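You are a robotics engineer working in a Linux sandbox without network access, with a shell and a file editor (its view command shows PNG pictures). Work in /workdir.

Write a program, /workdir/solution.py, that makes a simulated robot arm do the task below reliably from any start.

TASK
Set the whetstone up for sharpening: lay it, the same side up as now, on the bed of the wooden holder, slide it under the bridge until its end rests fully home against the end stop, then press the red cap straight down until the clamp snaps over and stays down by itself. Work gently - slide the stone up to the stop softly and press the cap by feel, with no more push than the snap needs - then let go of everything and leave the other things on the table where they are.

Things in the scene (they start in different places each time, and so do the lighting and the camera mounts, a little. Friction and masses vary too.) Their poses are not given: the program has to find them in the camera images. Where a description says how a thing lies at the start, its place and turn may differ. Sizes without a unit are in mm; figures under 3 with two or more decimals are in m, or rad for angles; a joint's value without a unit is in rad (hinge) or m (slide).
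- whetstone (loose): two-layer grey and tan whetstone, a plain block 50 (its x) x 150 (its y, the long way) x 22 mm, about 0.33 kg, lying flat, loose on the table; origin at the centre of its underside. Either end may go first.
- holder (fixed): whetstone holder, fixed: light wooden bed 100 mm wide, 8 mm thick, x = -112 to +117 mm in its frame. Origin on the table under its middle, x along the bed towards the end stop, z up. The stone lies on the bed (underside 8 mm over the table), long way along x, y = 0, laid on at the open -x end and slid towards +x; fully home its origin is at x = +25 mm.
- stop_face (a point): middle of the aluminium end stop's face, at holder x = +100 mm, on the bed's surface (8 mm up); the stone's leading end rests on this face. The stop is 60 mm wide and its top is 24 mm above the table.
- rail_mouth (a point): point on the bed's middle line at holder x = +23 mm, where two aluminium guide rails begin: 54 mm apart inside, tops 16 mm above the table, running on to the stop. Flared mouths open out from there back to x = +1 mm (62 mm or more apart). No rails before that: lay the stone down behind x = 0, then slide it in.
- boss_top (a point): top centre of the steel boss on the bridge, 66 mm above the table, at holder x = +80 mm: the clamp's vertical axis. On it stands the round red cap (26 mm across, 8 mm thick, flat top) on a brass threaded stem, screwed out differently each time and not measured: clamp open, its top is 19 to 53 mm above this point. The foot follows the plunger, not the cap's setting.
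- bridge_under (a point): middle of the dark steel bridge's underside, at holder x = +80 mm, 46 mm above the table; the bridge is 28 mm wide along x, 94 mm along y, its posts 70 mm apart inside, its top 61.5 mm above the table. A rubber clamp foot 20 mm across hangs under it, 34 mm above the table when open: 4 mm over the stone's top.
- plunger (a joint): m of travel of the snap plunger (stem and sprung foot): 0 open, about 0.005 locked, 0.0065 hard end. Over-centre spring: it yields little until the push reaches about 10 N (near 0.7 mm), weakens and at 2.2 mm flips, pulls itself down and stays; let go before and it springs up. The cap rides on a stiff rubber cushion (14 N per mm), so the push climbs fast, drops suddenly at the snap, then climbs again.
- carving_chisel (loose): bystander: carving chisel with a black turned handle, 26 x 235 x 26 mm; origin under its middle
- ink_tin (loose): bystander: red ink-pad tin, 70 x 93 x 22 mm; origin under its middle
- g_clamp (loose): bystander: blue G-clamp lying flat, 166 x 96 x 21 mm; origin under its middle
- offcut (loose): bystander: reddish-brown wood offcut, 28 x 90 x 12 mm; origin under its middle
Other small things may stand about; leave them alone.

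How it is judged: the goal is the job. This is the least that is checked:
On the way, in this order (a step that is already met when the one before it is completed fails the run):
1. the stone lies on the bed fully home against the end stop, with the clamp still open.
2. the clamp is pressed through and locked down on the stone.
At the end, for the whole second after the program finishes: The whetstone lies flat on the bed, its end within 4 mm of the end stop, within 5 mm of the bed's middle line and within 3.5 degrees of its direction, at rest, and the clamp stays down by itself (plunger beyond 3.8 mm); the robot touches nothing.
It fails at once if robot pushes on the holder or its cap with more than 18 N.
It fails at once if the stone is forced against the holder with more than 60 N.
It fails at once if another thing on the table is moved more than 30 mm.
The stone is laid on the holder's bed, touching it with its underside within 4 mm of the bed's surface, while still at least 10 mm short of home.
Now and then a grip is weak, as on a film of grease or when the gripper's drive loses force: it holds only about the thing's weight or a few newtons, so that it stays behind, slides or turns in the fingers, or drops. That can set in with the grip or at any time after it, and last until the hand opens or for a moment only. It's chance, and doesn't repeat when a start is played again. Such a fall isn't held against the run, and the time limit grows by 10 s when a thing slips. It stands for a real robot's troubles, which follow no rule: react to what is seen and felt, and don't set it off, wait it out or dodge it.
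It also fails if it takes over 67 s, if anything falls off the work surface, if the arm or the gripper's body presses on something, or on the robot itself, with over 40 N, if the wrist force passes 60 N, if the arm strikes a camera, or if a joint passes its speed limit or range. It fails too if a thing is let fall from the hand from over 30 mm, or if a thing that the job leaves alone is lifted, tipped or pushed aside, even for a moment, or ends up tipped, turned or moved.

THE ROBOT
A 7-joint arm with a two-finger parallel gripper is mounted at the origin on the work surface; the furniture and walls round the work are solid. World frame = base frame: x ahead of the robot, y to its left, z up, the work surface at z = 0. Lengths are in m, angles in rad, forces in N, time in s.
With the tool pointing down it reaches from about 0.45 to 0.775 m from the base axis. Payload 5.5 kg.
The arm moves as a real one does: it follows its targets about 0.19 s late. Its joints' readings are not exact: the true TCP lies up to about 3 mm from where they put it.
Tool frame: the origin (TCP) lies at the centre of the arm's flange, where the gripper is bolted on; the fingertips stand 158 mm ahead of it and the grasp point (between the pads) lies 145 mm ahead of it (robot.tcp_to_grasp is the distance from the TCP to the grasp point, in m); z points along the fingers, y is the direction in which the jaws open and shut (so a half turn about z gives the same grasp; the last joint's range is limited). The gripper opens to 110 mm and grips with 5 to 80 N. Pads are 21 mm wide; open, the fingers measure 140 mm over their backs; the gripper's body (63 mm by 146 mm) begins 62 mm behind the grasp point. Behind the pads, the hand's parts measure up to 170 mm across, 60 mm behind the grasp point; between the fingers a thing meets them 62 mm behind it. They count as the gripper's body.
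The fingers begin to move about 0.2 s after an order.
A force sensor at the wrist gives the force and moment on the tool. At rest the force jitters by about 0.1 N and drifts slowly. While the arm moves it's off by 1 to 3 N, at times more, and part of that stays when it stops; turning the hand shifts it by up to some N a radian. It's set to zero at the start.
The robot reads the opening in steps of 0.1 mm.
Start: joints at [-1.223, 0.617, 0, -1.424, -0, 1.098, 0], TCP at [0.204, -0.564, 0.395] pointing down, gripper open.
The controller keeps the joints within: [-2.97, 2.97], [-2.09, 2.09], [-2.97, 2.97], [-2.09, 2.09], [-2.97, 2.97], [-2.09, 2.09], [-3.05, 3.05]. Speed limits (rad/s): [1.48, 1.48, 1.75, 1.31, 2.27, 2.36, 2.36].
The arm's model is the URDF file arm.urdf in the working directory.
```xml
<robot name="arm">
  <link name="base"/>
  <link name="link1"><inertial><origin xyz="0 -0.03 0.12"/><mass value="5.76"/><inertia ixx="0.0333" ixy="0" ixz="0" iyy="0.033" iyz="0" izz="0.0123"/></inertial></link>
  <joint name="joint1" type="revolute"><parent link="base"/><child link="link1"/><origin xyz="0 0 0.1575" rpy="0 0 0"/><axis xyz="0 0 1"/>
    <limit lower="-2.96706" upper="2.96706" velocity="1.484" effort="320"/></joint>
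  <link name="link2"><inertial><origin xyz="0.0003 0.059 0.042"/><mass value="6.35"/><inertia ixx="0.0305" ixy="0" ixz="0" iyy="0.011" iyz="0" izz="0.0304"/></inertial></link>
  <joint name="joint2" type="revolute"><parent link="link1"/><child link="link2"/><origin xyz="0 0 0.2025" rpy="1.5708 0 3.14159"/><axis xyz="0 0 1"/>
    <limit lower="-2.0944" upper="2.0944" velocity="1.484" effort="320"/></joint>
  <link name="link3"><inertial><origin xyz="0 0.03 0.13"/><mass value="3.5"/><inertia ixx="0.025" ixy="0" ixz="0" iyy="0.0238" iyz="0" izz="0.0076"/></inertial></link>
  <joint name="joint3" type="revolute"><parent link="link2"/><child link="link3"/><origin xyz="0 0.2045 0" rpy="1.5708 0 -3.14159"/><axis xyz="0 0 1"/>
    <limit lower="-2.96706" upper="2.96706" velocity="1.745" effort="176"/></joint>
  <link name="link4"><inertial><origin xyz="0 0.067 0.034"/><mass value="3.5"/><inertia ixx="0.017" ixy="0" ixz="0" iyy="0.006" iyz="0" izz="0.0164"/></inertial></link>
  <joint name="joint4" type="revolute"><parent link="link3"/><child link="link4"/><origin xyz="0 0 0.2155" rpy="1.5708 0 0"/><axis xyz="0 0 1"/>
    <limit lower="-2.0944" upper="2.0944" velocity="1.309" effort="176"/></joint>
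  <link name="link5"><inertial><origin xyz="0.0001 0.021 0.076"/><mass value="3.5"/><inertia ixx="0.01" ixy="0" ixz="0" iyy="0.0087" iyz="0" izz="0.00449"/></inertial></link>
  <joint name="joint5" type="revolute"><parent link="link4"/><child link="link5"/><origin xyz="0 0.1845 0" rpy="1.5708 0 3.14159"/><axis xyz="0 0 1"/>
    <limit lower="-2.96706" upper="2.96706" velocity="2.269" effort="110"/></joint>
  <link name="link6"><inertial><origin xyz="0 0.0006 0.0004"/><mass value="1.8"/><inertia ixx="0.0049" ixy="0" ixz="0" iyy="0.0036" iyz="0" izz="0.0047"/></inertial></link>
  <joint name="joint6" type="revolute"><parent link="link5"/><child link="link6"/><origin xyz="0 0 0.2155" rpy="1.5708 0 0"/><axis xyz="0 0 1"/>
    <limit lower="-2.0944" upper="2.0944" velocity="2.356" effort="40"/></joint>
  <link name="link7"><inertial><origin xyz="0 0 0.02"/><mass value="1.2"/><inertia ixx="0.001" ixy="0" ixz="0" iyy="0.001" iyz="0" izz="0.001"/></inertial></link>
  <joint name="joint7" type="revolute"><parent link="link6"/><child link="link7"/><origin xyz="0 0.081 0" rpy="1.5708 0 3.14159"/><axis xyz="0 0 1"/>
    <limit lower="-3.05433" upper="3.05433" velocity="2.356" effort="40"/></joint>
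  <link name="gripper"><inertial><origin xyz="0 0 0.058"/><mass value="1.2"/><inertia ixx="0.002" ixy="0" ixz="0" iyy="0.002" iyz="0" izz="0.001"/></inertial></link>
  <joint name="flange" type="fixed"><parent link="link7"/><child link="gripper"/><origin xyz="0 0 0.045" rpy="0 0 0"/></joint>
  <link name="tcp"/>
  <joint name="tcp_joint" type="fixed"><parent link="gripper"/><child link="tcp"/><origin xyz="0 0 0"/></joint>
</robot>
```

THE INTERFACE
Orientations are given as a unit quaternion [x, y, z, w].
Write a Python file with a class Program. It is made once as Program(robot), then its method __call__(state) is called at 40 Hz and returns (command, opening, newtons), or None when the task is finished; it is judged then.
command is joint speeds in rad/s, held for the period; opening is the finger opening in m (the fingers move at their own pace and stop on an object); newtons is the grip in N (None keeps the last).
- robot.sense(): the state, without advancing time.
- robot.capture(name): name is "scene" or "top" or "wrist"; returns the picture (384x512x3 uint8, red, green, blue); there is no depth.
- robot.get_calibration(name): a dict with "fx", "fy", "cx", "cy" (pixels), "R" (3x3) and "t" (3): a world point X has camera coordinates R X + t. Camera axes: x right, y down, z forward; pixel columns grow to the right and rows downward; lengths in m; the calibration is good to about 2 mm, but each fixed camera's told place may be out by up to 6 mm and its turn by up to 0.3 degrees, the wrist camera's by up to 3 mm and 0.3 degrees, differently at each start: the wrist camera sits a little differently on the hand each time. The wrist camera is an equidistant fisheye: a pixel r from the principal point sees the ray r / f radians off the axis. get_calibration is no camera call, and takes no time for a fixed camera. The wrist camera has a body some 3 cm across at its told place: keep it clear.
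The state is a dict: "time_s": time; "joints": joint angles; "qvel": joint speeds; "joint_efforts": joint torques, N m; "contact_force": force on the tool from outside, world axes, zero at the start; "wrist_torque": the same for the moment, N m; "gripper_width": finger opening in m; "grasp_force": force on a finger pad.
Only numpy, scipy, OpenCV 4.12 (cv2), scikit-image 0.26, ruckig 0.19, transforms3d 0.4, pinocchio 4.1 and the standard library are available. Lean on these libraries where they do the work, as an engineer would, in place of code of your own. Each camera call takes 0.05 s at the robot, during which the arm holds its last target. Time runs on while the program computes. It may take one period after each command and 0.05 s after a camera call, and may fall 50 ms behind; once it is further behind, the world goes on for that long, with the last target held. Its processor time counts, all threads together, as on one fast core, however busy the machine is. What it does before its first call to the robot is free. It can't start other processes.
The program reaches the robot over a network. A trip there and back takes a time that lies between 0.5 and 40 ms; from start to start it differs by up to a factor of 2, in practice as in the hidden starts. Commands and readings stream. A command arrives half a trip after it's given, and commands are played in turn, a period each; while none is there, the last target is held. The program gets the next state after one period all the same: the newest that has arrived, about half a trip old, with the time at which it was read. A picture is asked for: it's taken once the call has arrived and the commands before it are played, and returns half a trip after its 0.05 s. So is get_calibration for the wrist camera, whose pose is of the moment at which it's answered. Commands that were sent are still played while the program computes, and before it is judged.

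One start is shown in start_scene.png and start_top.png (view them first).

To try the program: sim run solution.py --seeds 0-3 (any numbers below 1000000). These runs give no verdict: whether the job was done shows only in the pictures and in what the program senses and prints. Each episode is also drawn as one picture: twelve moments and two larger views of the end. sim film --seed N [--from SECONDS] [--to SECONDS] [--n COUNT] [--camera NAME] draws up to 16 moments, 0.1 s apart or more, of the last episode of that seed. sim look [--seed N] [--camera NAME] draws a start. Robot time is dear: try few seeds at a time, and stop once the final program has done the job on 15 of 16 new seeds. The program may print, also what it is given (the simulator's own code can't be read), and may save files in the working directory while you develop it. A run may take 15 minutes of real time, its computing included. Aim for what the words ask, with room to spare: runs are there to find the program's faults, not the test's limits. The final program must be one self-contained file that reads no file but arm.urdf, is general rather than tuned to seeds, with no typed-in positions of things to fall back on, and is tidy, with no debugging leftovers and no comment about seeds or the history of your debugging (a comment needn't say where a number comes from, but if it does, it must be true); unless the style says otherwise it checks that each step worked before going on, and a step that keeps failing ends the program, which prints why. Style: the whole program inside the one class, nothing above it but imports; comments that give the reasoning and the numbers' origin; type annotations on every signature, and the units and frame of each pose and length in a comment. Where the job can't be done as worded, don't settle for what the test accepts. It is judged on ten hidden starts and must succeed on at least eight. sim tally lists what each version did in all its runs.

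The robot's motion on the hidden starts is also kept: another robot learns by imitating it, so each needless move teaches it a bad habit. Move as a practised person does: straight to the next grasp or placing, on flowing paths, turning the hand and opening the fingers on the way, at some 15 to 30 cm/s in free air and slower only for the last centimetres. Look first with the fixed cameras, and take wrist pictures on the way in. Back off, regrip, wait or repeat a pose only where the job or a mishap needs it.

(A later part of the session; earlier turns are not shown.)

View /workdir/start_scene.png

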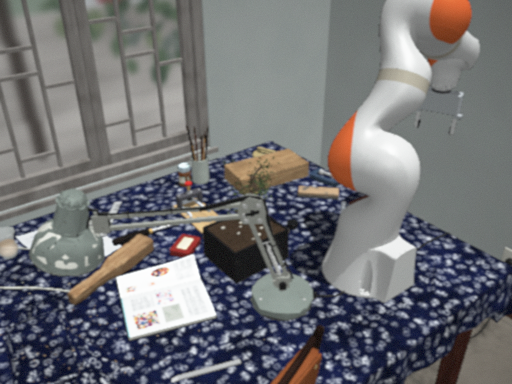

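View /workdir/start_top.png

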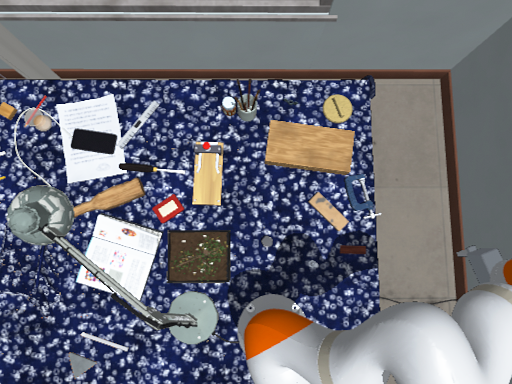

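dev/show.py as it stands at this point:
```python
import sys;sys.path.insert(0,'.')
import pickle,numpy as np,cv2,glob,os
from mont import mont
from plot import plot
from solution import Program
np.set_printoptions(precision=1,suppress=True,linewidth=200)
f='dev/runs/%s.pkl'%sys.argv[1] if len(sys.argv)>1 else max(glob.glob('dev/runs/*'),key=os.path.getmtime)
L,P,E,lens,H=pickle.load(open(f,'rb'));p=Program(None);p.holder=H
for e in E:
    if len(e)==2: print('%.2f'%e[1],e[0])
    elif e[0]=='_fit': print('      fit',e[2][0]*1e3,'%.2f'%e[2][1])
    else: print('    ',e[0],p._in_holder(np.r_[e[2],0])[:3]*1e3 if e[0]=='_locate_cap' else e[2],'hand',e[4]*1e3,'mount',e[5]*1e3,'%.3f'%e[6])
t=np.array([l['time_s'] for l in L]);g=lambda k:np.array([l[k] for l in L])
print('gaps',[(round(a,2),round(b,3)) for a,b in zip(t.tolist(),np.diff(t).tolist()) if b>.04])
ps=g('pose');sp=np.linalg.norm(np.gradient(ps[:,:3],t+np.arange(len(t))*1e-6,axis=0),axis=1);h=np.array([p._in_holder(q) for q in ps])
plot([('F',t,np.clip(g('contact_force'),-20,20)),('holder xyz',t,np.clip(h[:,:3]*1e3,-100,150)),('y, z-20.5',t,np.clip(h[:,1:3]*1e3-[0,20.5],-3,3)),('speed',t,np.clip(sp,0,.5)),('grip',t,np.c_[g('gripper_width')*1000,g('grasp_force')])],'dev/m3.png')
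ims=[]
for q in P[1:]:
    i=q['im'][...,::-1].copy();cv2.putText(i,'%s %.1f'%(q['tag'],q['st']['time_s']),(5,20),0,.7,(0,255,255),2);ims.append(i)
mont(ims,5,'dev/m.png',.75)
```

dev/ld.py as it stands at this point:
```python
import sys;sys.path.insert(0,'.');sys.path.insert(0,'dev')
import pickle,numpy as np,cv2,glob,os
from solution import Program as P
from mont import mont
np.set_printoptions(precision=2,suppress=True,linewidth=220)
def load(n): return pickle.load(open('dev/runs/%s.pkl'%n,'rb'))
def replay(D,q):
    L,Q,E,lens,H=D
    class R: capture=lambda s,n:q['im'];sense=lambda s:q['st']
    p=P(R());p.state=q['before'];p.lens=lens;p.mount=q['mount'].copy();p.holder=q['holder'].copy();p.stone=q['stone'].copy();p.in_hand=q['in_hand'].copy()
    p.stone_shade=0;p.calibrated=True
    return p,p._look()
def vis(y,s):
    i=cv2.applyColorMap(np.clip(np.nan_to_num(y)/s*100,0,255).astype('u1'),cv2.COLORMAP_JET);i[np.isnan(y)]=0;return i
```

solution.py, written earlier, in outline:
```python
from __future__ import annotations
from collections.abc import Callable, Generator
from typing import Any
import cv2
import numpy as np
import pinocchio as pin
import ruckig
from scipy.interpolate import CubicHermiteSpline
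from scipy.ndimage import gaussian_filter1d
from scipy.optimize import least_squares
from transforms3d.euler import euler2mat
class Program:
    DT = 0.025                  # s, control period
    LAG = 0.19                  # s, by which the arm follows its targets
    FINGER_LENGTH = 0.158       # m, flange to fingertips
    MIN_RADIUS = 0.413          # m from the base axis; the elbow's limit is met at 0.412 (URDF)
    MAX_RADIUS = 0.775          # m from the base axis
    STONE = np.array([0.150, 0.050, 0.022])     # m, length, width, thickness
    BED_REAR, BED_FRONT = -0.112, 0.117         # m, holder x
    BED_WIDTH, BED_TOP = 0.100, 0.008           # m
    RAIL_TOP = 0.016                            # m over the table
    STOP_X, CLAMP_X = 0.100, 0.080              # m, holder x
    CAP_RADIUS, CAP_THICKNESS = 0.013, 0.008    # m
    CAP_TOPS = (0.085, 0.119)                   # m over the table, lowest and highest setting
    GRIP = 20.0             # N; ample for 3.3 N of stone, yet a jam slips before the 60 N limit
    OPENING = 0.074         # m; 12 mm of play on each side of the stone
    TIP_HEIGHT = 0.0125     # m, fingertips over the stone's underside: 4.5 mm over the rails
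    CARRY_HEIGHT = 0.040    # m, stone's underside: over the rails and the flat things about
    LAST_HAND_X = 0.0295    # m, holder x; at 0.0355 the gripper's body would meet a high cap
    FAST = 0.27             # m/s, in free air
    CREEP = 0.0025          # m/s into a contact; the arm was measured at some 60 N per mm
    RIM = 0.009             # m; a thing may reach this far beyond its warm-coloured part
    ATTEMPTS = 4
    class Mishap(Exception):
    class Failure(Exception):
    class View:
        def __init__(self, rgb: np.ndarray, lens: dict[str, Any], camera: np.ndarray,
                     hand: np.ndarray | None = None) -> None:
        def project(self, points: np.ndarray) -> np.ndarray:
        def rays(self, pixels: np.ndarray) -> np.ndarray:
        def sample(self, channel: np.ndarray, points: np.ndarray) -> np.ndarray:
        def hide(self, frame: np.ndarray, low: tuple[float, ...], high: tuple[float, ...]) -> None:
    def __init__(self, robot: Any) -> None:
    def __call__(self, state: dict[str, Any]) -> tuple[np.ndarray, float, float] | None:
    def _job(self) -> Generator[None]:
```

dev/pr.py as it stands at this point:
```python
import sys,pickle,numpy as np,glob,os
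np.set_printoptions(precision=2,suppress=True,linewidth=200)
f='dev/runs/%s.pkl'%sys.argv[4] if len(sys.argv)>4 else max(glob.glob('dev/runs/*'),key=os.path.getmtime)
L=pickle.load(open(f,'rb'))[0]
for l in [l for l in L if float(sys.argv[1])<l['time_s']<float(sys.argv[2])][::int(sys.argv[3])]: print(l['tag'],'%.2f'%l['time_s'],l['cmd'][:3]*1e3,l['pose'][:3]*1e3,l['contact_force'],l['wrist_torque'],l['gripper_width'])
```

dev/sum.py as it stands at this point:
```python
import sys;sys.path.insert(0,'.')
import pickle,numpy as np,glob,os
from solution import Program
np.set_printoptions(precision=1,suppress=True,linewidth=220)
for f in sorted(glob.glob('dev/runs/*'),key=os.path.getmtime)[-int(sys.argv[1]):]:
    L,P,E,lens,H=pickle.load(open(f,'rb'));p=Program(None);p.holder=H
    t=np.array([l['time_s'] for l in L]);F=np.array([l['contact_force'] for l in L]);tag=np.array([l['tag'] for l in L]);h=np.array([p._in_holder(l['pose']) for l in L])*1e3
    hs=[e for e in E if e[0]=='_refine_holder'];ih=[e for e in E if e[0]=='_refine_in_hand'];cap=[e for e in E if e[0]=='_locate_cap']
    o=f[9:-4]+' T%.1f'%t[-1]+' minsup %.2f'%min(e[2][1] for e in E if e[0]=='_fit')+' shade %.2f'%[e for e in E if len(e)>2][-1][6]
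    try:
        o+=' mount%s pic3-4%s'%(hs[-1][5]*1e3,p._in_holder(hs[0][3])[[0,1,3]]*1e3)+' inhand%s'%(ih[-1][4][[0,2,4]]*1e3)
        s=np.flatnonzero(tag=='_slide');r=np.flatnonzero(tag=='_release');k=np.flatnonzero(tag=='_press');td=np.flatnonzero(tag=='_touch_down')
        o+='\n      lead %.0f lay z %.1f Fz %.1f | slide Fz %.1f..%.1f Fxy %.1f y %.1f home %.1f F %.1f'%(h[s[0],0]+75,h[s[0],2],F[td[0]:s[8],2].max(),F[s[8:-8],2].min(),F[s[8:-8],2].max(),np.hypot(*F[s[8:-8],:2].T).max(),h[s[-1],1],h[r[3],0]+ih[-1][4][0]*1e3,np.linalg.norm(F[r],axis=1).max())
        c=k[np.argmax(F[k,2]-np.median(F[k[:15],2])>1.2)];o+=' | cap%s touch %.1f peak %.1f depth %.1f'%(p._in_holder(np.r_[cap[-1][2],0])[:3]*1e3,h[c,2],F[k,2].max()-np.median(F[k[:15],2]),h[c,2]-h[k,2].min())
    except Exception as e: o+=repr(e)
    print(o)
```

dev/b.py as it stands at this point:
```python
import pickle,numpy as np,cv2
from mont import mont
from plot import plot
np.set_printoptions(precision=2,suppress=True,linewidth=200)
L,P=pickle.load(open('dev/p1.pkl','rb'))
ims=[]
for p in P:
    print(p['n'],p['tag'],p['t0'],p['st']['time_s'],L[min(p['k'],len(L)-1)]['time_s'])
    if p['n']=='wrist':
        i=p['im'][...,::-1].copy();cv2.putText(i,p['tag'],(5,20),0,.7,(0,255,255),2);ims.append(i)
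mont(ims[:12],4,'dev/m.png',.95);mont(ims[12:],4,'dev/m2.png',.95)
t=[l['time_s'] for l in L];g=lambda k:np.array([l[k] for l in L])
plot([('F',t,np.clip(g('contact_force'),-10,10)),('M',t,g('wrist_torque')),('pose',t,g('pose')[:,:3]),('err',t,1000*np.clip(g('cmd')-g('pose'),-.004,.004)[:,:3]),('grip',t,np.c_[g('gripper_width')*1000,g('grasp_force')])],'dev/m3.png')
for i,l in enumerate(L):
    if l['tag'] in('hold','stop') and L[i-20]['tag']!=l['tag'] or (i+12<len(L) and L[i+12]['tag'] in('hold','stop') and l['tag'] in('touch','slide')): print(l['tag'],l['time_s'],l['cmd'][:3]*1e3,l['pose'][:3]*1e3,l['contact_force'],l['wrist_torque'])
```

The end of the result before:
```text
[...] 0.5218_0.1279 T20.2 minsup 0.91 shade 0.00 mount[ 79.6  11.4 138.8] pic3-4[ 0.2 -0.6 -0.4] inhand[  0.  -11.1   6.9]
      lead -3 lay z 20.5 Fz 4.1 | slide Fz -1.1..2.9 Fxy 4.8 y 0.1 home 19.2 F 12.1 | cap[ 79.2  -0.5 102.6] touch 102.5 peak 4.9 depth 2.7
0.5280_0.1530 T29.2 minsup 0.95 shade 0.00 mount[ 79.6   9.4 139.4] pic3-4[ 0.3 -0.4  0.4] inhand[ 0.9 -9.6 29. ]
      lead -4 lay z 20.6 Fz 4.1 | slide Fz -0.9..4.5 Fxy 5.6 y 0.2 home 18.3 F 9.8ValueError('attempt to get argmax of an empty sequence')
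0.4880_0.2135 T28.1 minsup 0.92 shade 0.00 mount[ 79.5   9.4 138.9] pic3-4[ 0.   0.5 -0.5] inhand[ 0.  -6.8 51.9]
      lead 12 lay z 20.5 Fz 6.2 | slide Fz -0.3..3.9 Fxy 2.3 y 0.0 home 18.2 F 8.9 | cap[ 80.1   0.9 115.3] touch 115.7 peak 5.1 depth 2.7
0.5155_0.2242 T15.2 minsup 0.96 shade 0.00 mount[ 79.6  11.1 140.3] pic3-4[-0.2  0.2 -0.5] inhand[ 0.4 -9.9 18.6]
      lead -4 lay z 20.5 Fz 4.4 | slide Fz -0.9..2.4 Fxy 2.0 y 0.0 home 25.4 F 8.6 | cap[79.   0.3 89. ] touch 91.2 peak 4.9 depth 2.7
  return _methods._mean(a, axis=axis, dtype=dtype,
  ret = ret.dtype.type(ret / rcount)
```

```bash
cd /workdir; python dev/show.py 0.5280_0.1530 | grep -v fit; cp dev/m3.png dev/a7.png; cp dev/m.png dev/b7.png;  python dev/show.py 0.4880_0.2135; cp dev/m3.png dev/a8.png; cp dev/m.png dev/b8.png; python dev/show.py 0.5218_0.1279 >/dev/null
```

View /workdir/dev/a7.png

View /workdir/dev/b7.png

View /workdir/dev/a8.png

View /workdir/dev/b8.png

View /workdir/dev/m3.png

```text
0.00 _pick
     _refine_stone None hand [0. 0. 0. 0. 0.] mount [ 79.6   9.1 139.2] 0.000
     _calibrate_mount None hand [  0.9   0.  -12.5   0.    0. ] mount [ 79.6   9.4 139.4] 0.000
3.91 _carry
6.16 _lay
     _refine_in_hand True hand [  0.9   0.  -10.2   0.   21.5] mount [ 79.6   9.4 139.4] 0.000
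     _refine_holder None hand [  0.9   0.  -10.2   0.   21.5] mount [ 79.6   9.4 139.4] 0.000
6.22 _touch_down
     _refine_in_hand True hand [ 0.9  0.  -9.6  0.  29. ] mount [ 79.6   9.4 139.4] 0.000
     _refine_holder None hand [ 0.9  0.  -9.6  0.  29. ] mount [ 79.6   9.4 139.4] 0.000
7.63 _slide
12.33 _let_go
12.61 _find_stone_again
13.62 _pick
     _refine_stone None hand [ 0.9  0.  -9.6  0.  29. ] mount [ 79.6   9.4 139.4] 0.000
     _refine_holder None hand [ 0.9  0.  -9.6  0.  29. ] mount [ 79.6   9.4 139.4] 0.000
15.48 _slide
20.43 _let_go
20.71 _find_stone_again
21.72 _pick
     _refine_stone None hand [  8.    0.  -12.5   0.  -14.9] mount [ 79.6   9.4 139.4] 0.000
     _refine_holder None hand [  8.    0.  -12.5   0.  -14.9] mount [ 79.6   9.4 139.4] 0.000
23.57 _slide
24.10 _release
     _seen_home True hand [  8.    0.  -12.5   0.   -0.9] mount [ 79.6   9.4 139.4] 0.000
24.31 _let_go
24.38 _find_stone_again
25.39 _pick
     _refine_stone None hand [  8.    0.  -12.5   0.   -0.9] mount [ 79.6   9.4 139.4] 0.000
     _refine_holder None hand [  8.    0.  -12.5   0.   -0.9] mount [ 79.6   9.4 139.4] 0.000
27.28 _slide
27.73 _release
27.94 _let_go
gaps [(0.0, 0.083), (2.38, 0.092), (3.85, 0.083), (6.16, 0.083), (7.57, 0.092), (13.56, 0.083), (14.02, 0.092), (21.66, 0.083), (22.12, 0.083), (24.25, 0.083), (25.33, 0.083), (25.82, 0.092), (27.88, 0.083)]
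0.00 _pick
      fit [ 388.1 -240.2    0.   813.6    0. ] 0.96
     _refine_stone None hand [0. 0. 0. 0. 0.] mount [ 79.6   9.1 139.2] 0.000
      fit [ 388.4 -239.9    0.3  809.4    0. ] 0.92
     _calibrate_mount None hand [  0.4   0.  -12.5   0.    0. ] mount [ 79.5   9.4 138.9] 0.000
3.53 _carry
4.01 _let_go
4.53 _find_stone_again
5.42 _pick
      fit [ 387.9 -240.7    0.   817.9   27.2] 0.96
     _refine_stone None hand [  0.4   0.  -12.5   0.    0. ] mount [ 79.5   9.4 138.9] 0.000
7.36 _carry
7.83 _let_go
8.36 _find_stone_again
9.25 _pick
      fit [ 388.  -241.     0.   821.4   30.4] 0.96
     _refine_stone None hand [  0.    0.  -12.5   0.   27.2] mount [ 79.5   9.4 138.9] 0.000
11.18 _carry
13.96 _lay
      fit [434.5 204.7  37.3 154.   26.6] 0.96
     _refine_in_hand True hand [ 0.   0.  -9.4  0.  26.6] mount [ 79.5   9.4 138.9] 0.000
      fit [489.2 215.8   0.5 148.   -0. ] 1.00
     _refine_holder None hand [ 0.   0.  -9.4  0.  26.6] mount [ 79.5   9.4 138.9] 0.000
14.02 _touch_down
      fit [433.9 207.2  13.8 148.   52.1] 0.96
     _refine_in_hand True hand [ 0.   0.  -6.8  0.  51.9] mount [ 79.5   9.4 138.9] 0.000
15.41 _let_go
15.68 _find_stone_again
16.70 _pick
      fit [434.6 207.    8.  144.   -0.3] 0.98
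     _refine_stone None hand [ 0.   0.  -6.8  0.  51.9] mount [ 79.5   9.4 138.9] 0.000
      fit [489.2 215.3   0.  148.5  -0. ] 1.00
     _refine_holder None hand [ 0.   0.  -6.8  0.  51.9] mount [ 79.5   9.4 138.9] 0.000
18.56 _slide
23.41 _release
     _seen_home True hand [  8.    0.  -12.5   0.   -0.3] mount [ 79.5   9.4 138.9] 0.000
     _locate_cap [ 80.1   0.9 115.3] hand [  8.    0.  -12.5   0.   -0.3] mount [ 79.5   9.4 138.9] 0.000
23.69 _lock_clamp
25.34 _press
gaps [(0.0, 0.092), (2.02, 0.083), (3.48, 0.083), (5.36, 0.083), (5.82, 0.092), (9.18, 0.092), (9.65, 0.083), (13.96, 0.083), (15.34, 0.092), (16.63, 0.092), (17.1, 0.083), (23.56, 0.083)]
```

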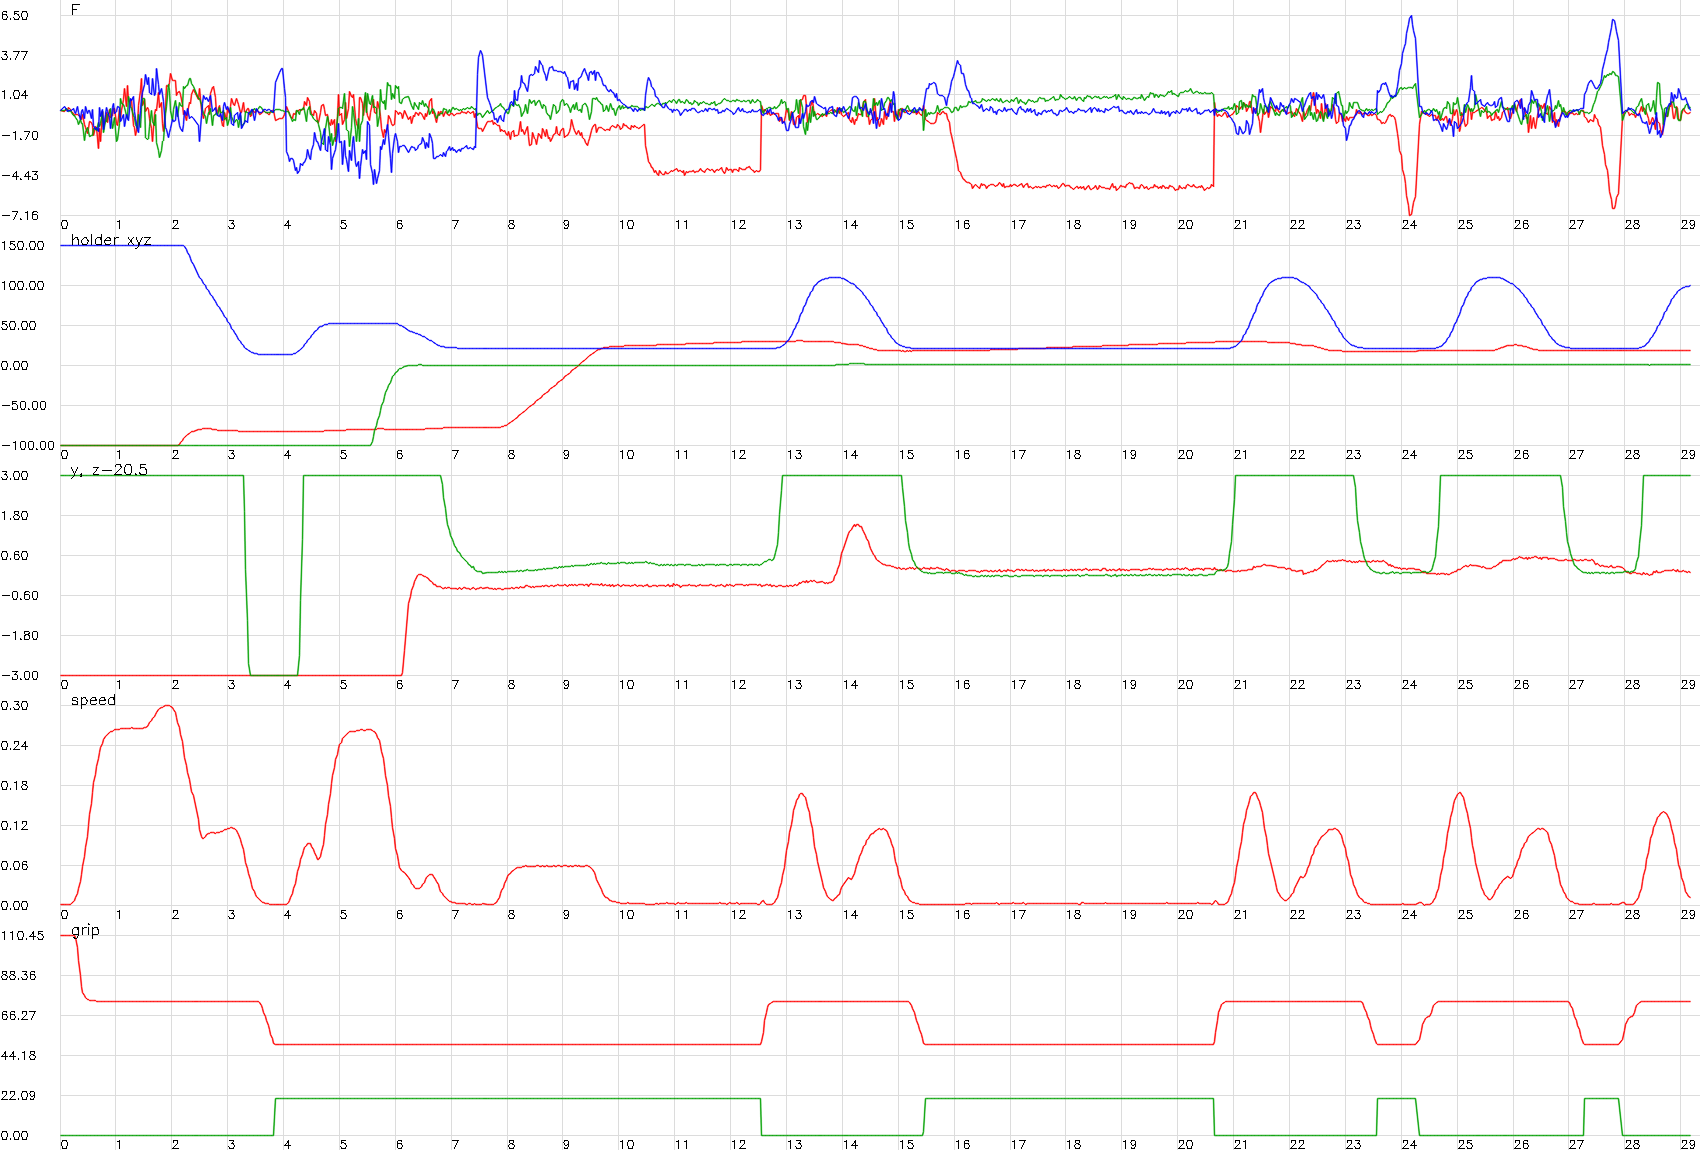

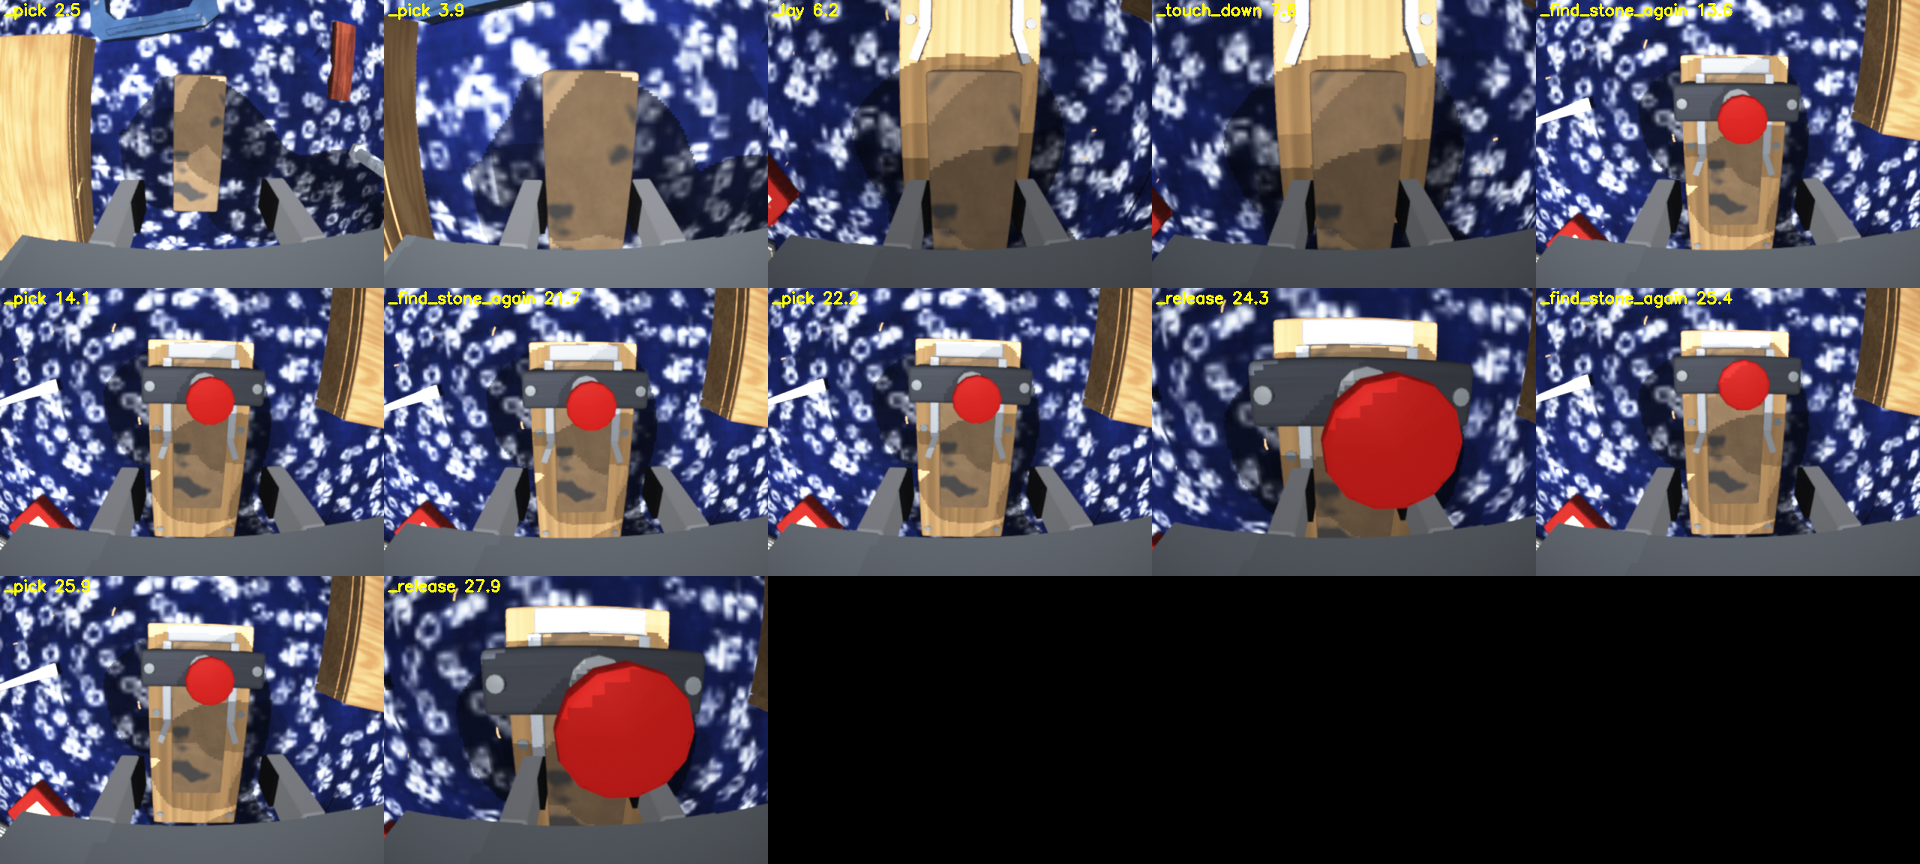

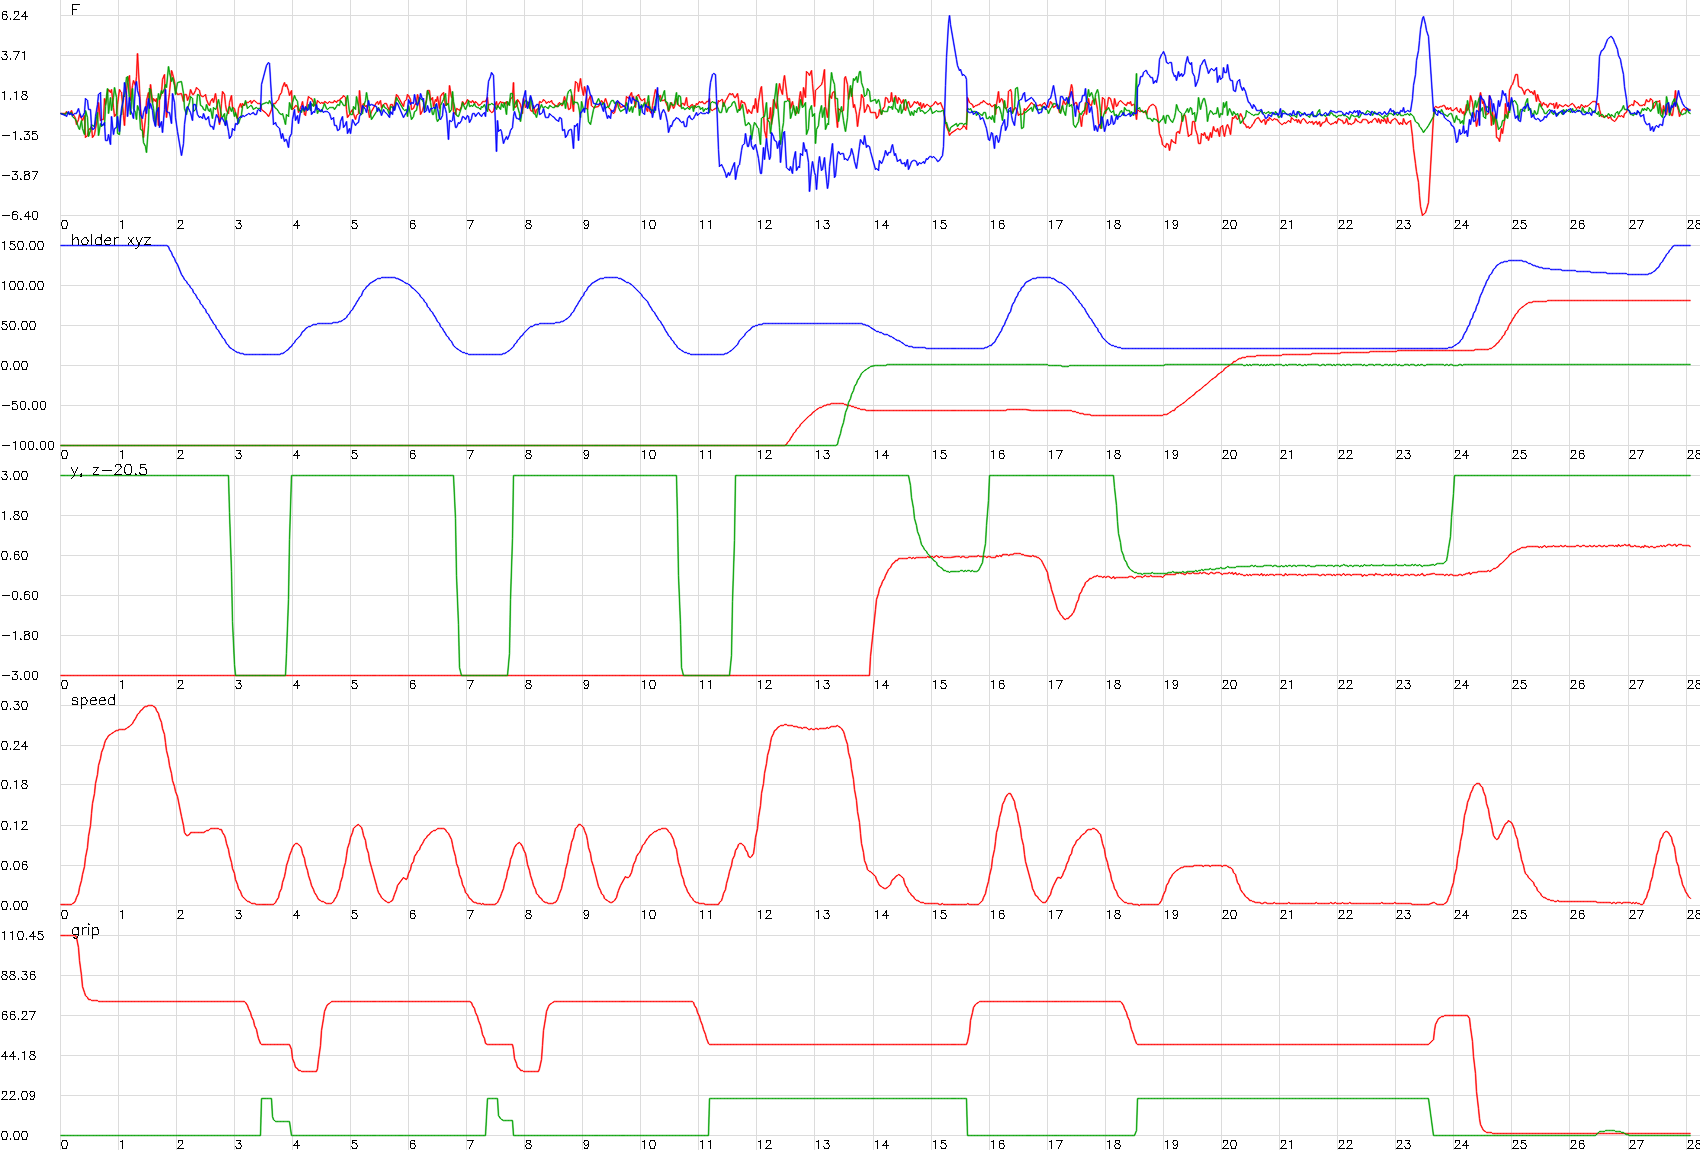

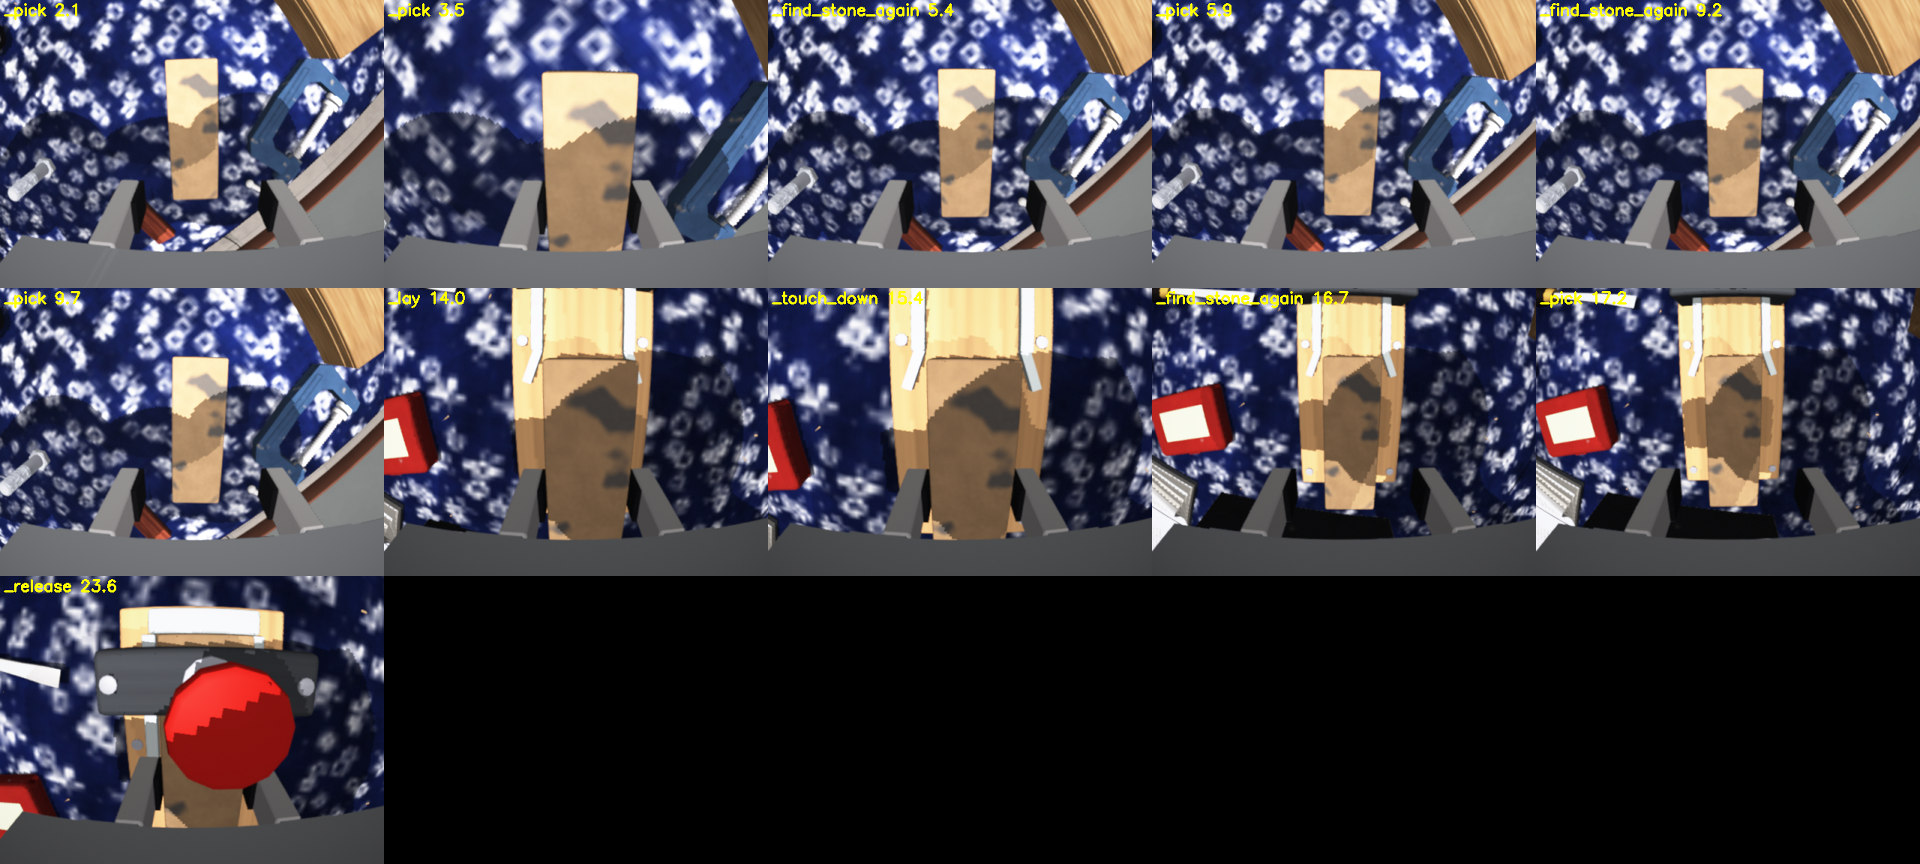

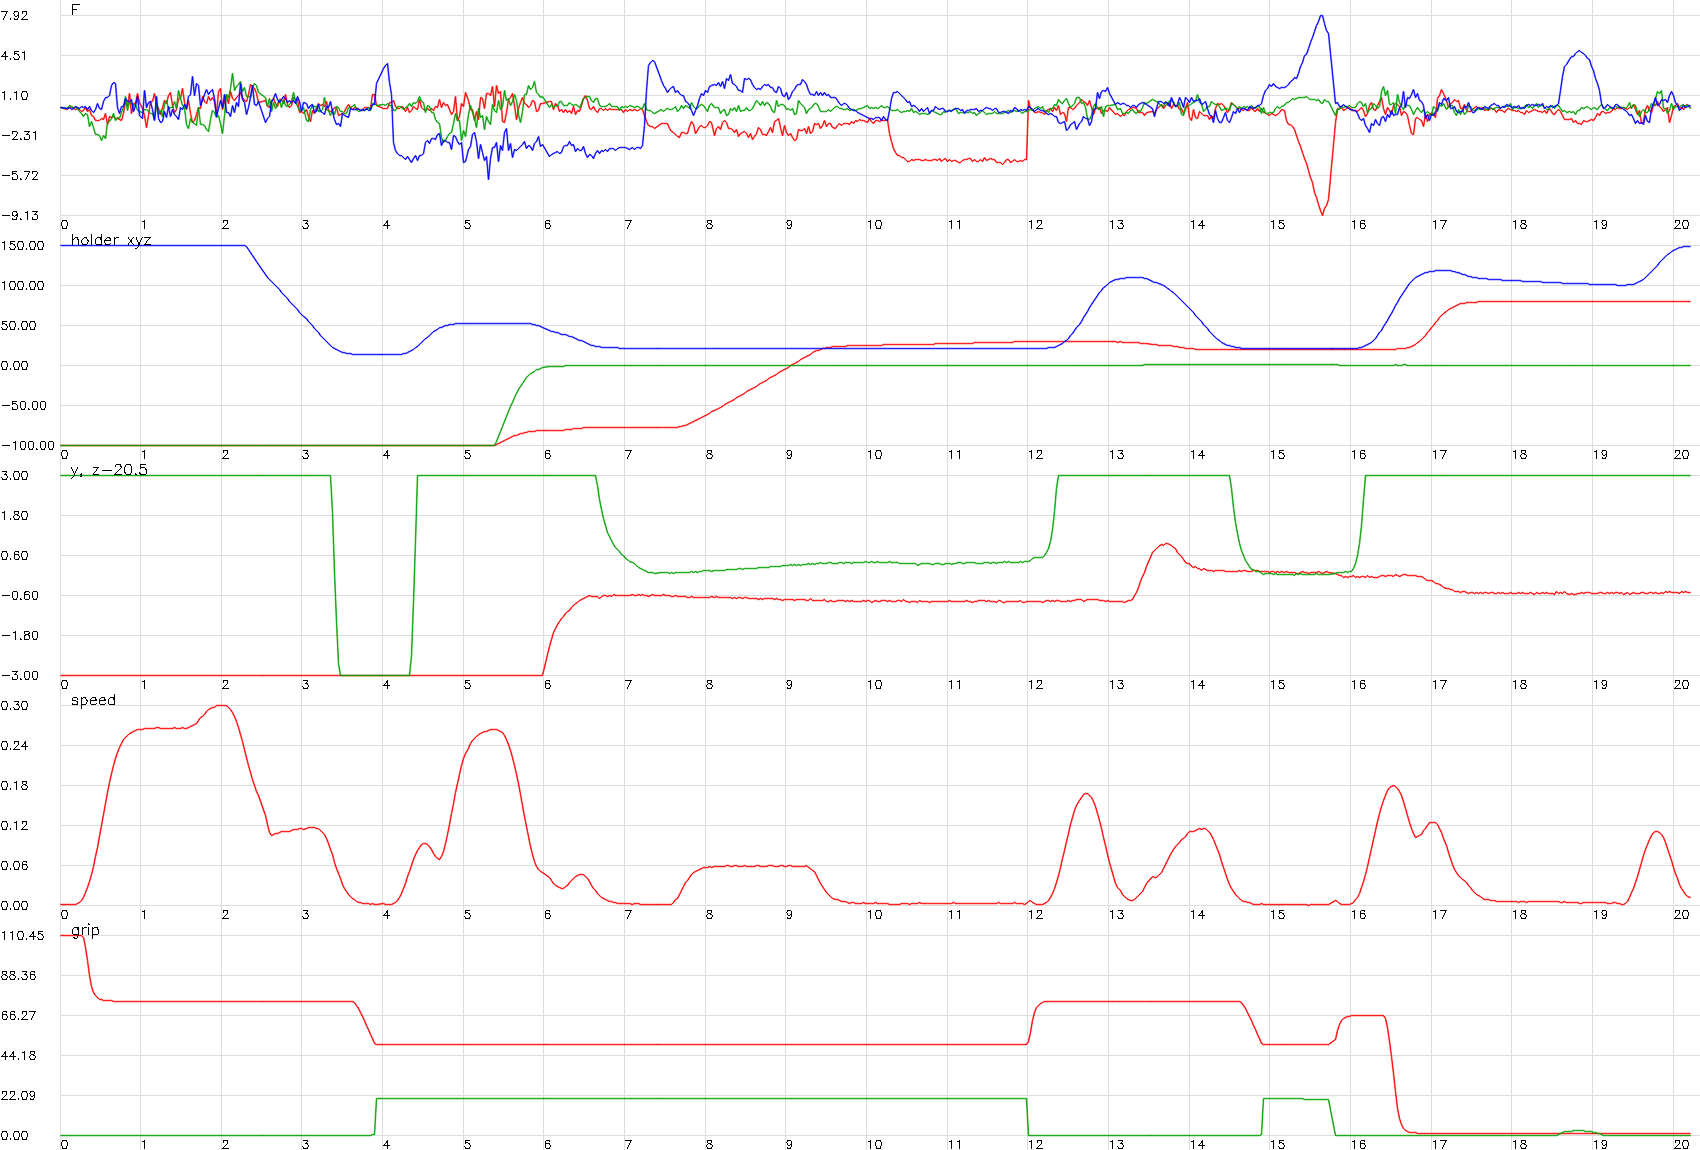

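```bash
cd /workdir; cat > dev/cap.py <<'E'
from ld import *
import solution
np.set_printoptions(precision=1)
ls=solution.least_squares;R=[]
def l2(*a,**k): r=ls(*a,**k);R.append(r);return r
solution.least_squares=l2;ims=[]
for f in sorted(glob.glob('dev/runs/*')+glob.glob('dev/old/*'),key=os.path.getmtime):
    D=pickle.load(open(f,'rb'));L=[l for l in D[0] if l['tag']=='_press']
    if L: F=np.array([l['contact_force'][2] for l in L]);z=L[np.argmax(F-np.median(F[:15])>1.2)]['pose'][2]*1e3
    else: z=0
    for q in D[1]:
        if q['tag'] in('_release','_find_stone_again'):
            p,v=replay(D,q)
            try: p._locate_cap(v);ok=True
            except Exception as e: ok=e
            if ok is True or q['tag']=='_release': print(f,q['tag'],p._in_holder(np.r_[R[-1].x,0])[:3]*1e3,'touch %.1f'%z,'res %.2f'%(np.median(abs(R[-1].fun))*1e3),R[-1].nfev,ok)
            if ok is not True and q['tag']=='_release': ims.append(cv2.cvtColor(np.clip(v.redness*200,0,255).astype('u1'),8))
if ims: mont(ims,2,'dev/m2.png')
E
python dev/cap.py
```

```text
dev/old/0.5391_0.1775.pkl _release [79.3  0.3 97.2] touch 96.8 res 0.28 9 True
dev/old/0.4728_0.1401.pkl _release [ 79.9  -0.1 108.4] touch 107.7 res 0.31 13 True
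dev/old/0.5646_0.2111.pkl _release [79.   0.4 86.8] touch 88.2 res 0.15 13 True
dev/old/0.5742_0.1968.pkl _release [78.9  0.8 96.1] touch 96.4 res 0.17 9 True
dev/old/0.5307_0.1498.pkl _release [79.2 -0.1 88.1] touch 0.0 res 0.18 14 True
dev/old/0.5307_0.1498.pkl _find_stone_again [79.4  0.2 86.5] touch 0.0 res 0.15 11 True
dev/old/0.5307_0.1498.pkl _find_stone_again [80.3 -0.5 86.1] touch 0.0 res 0.13 11 True
dev/old/0.5307_0.1498.pkl _find_stone_again [80.4 -0.5 86.6] touch 0.0 res 0.14 13 True
dev/runs/0.5307_0.1498.pkl _release [79.2 -0.2 87.1] touch 89.2 res 0.17 10 True
dev/runs/0.5407_0.1713.pkl _release [ 78.9  -0.1 119.4] touch 119.7 res 0.16 15 True
dev/runs/0.5218_0.1279.pkl _find_stone_again [78.5  0.3 96.4] touch 102.5 res 0.23 9 True
dev/runs/0.5218_0.1279.pkl _release [ 79.2  -0.5 102.6] touch 102.5 res 0.43 8 True
dev/runs/0.5280_0.1530.pkl _find_stone_again [ 78.7  -0.  115.4] touch 0.0 res 0.18 15 True
dev/runs/0.5280_0.1530.pkl _find_stone_again [ 79.5  -0.5 115.4] touch 0.0 res 0.14 14 True
dev/runs/0.5280_0.1530.pkl _release [ 86.4   2.7 167.9] touch 0.0 res 0.00 16 the cap does not look as it should
dev/runs/0.5280_0.1530.pkl _find_stone_again [ 80.2  -0.3 115.9] touch 0.0 res 0.13 12 True
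dev/runs/0.5280_0.1530.pkl _release [ 86.8   2.1 167.9] touch 0.0 res 0.00 16 the cap does not look as it should
dev/runs/0.4880_0.2135.pkl _release [ 80.1   0.9 115.3] touch 115.7 res 0.12 14 True
dev/runs/0.5155_0.2242.pkl _release [79.   0.3 89. ] touch 91.2 res 0.16 13 True
```

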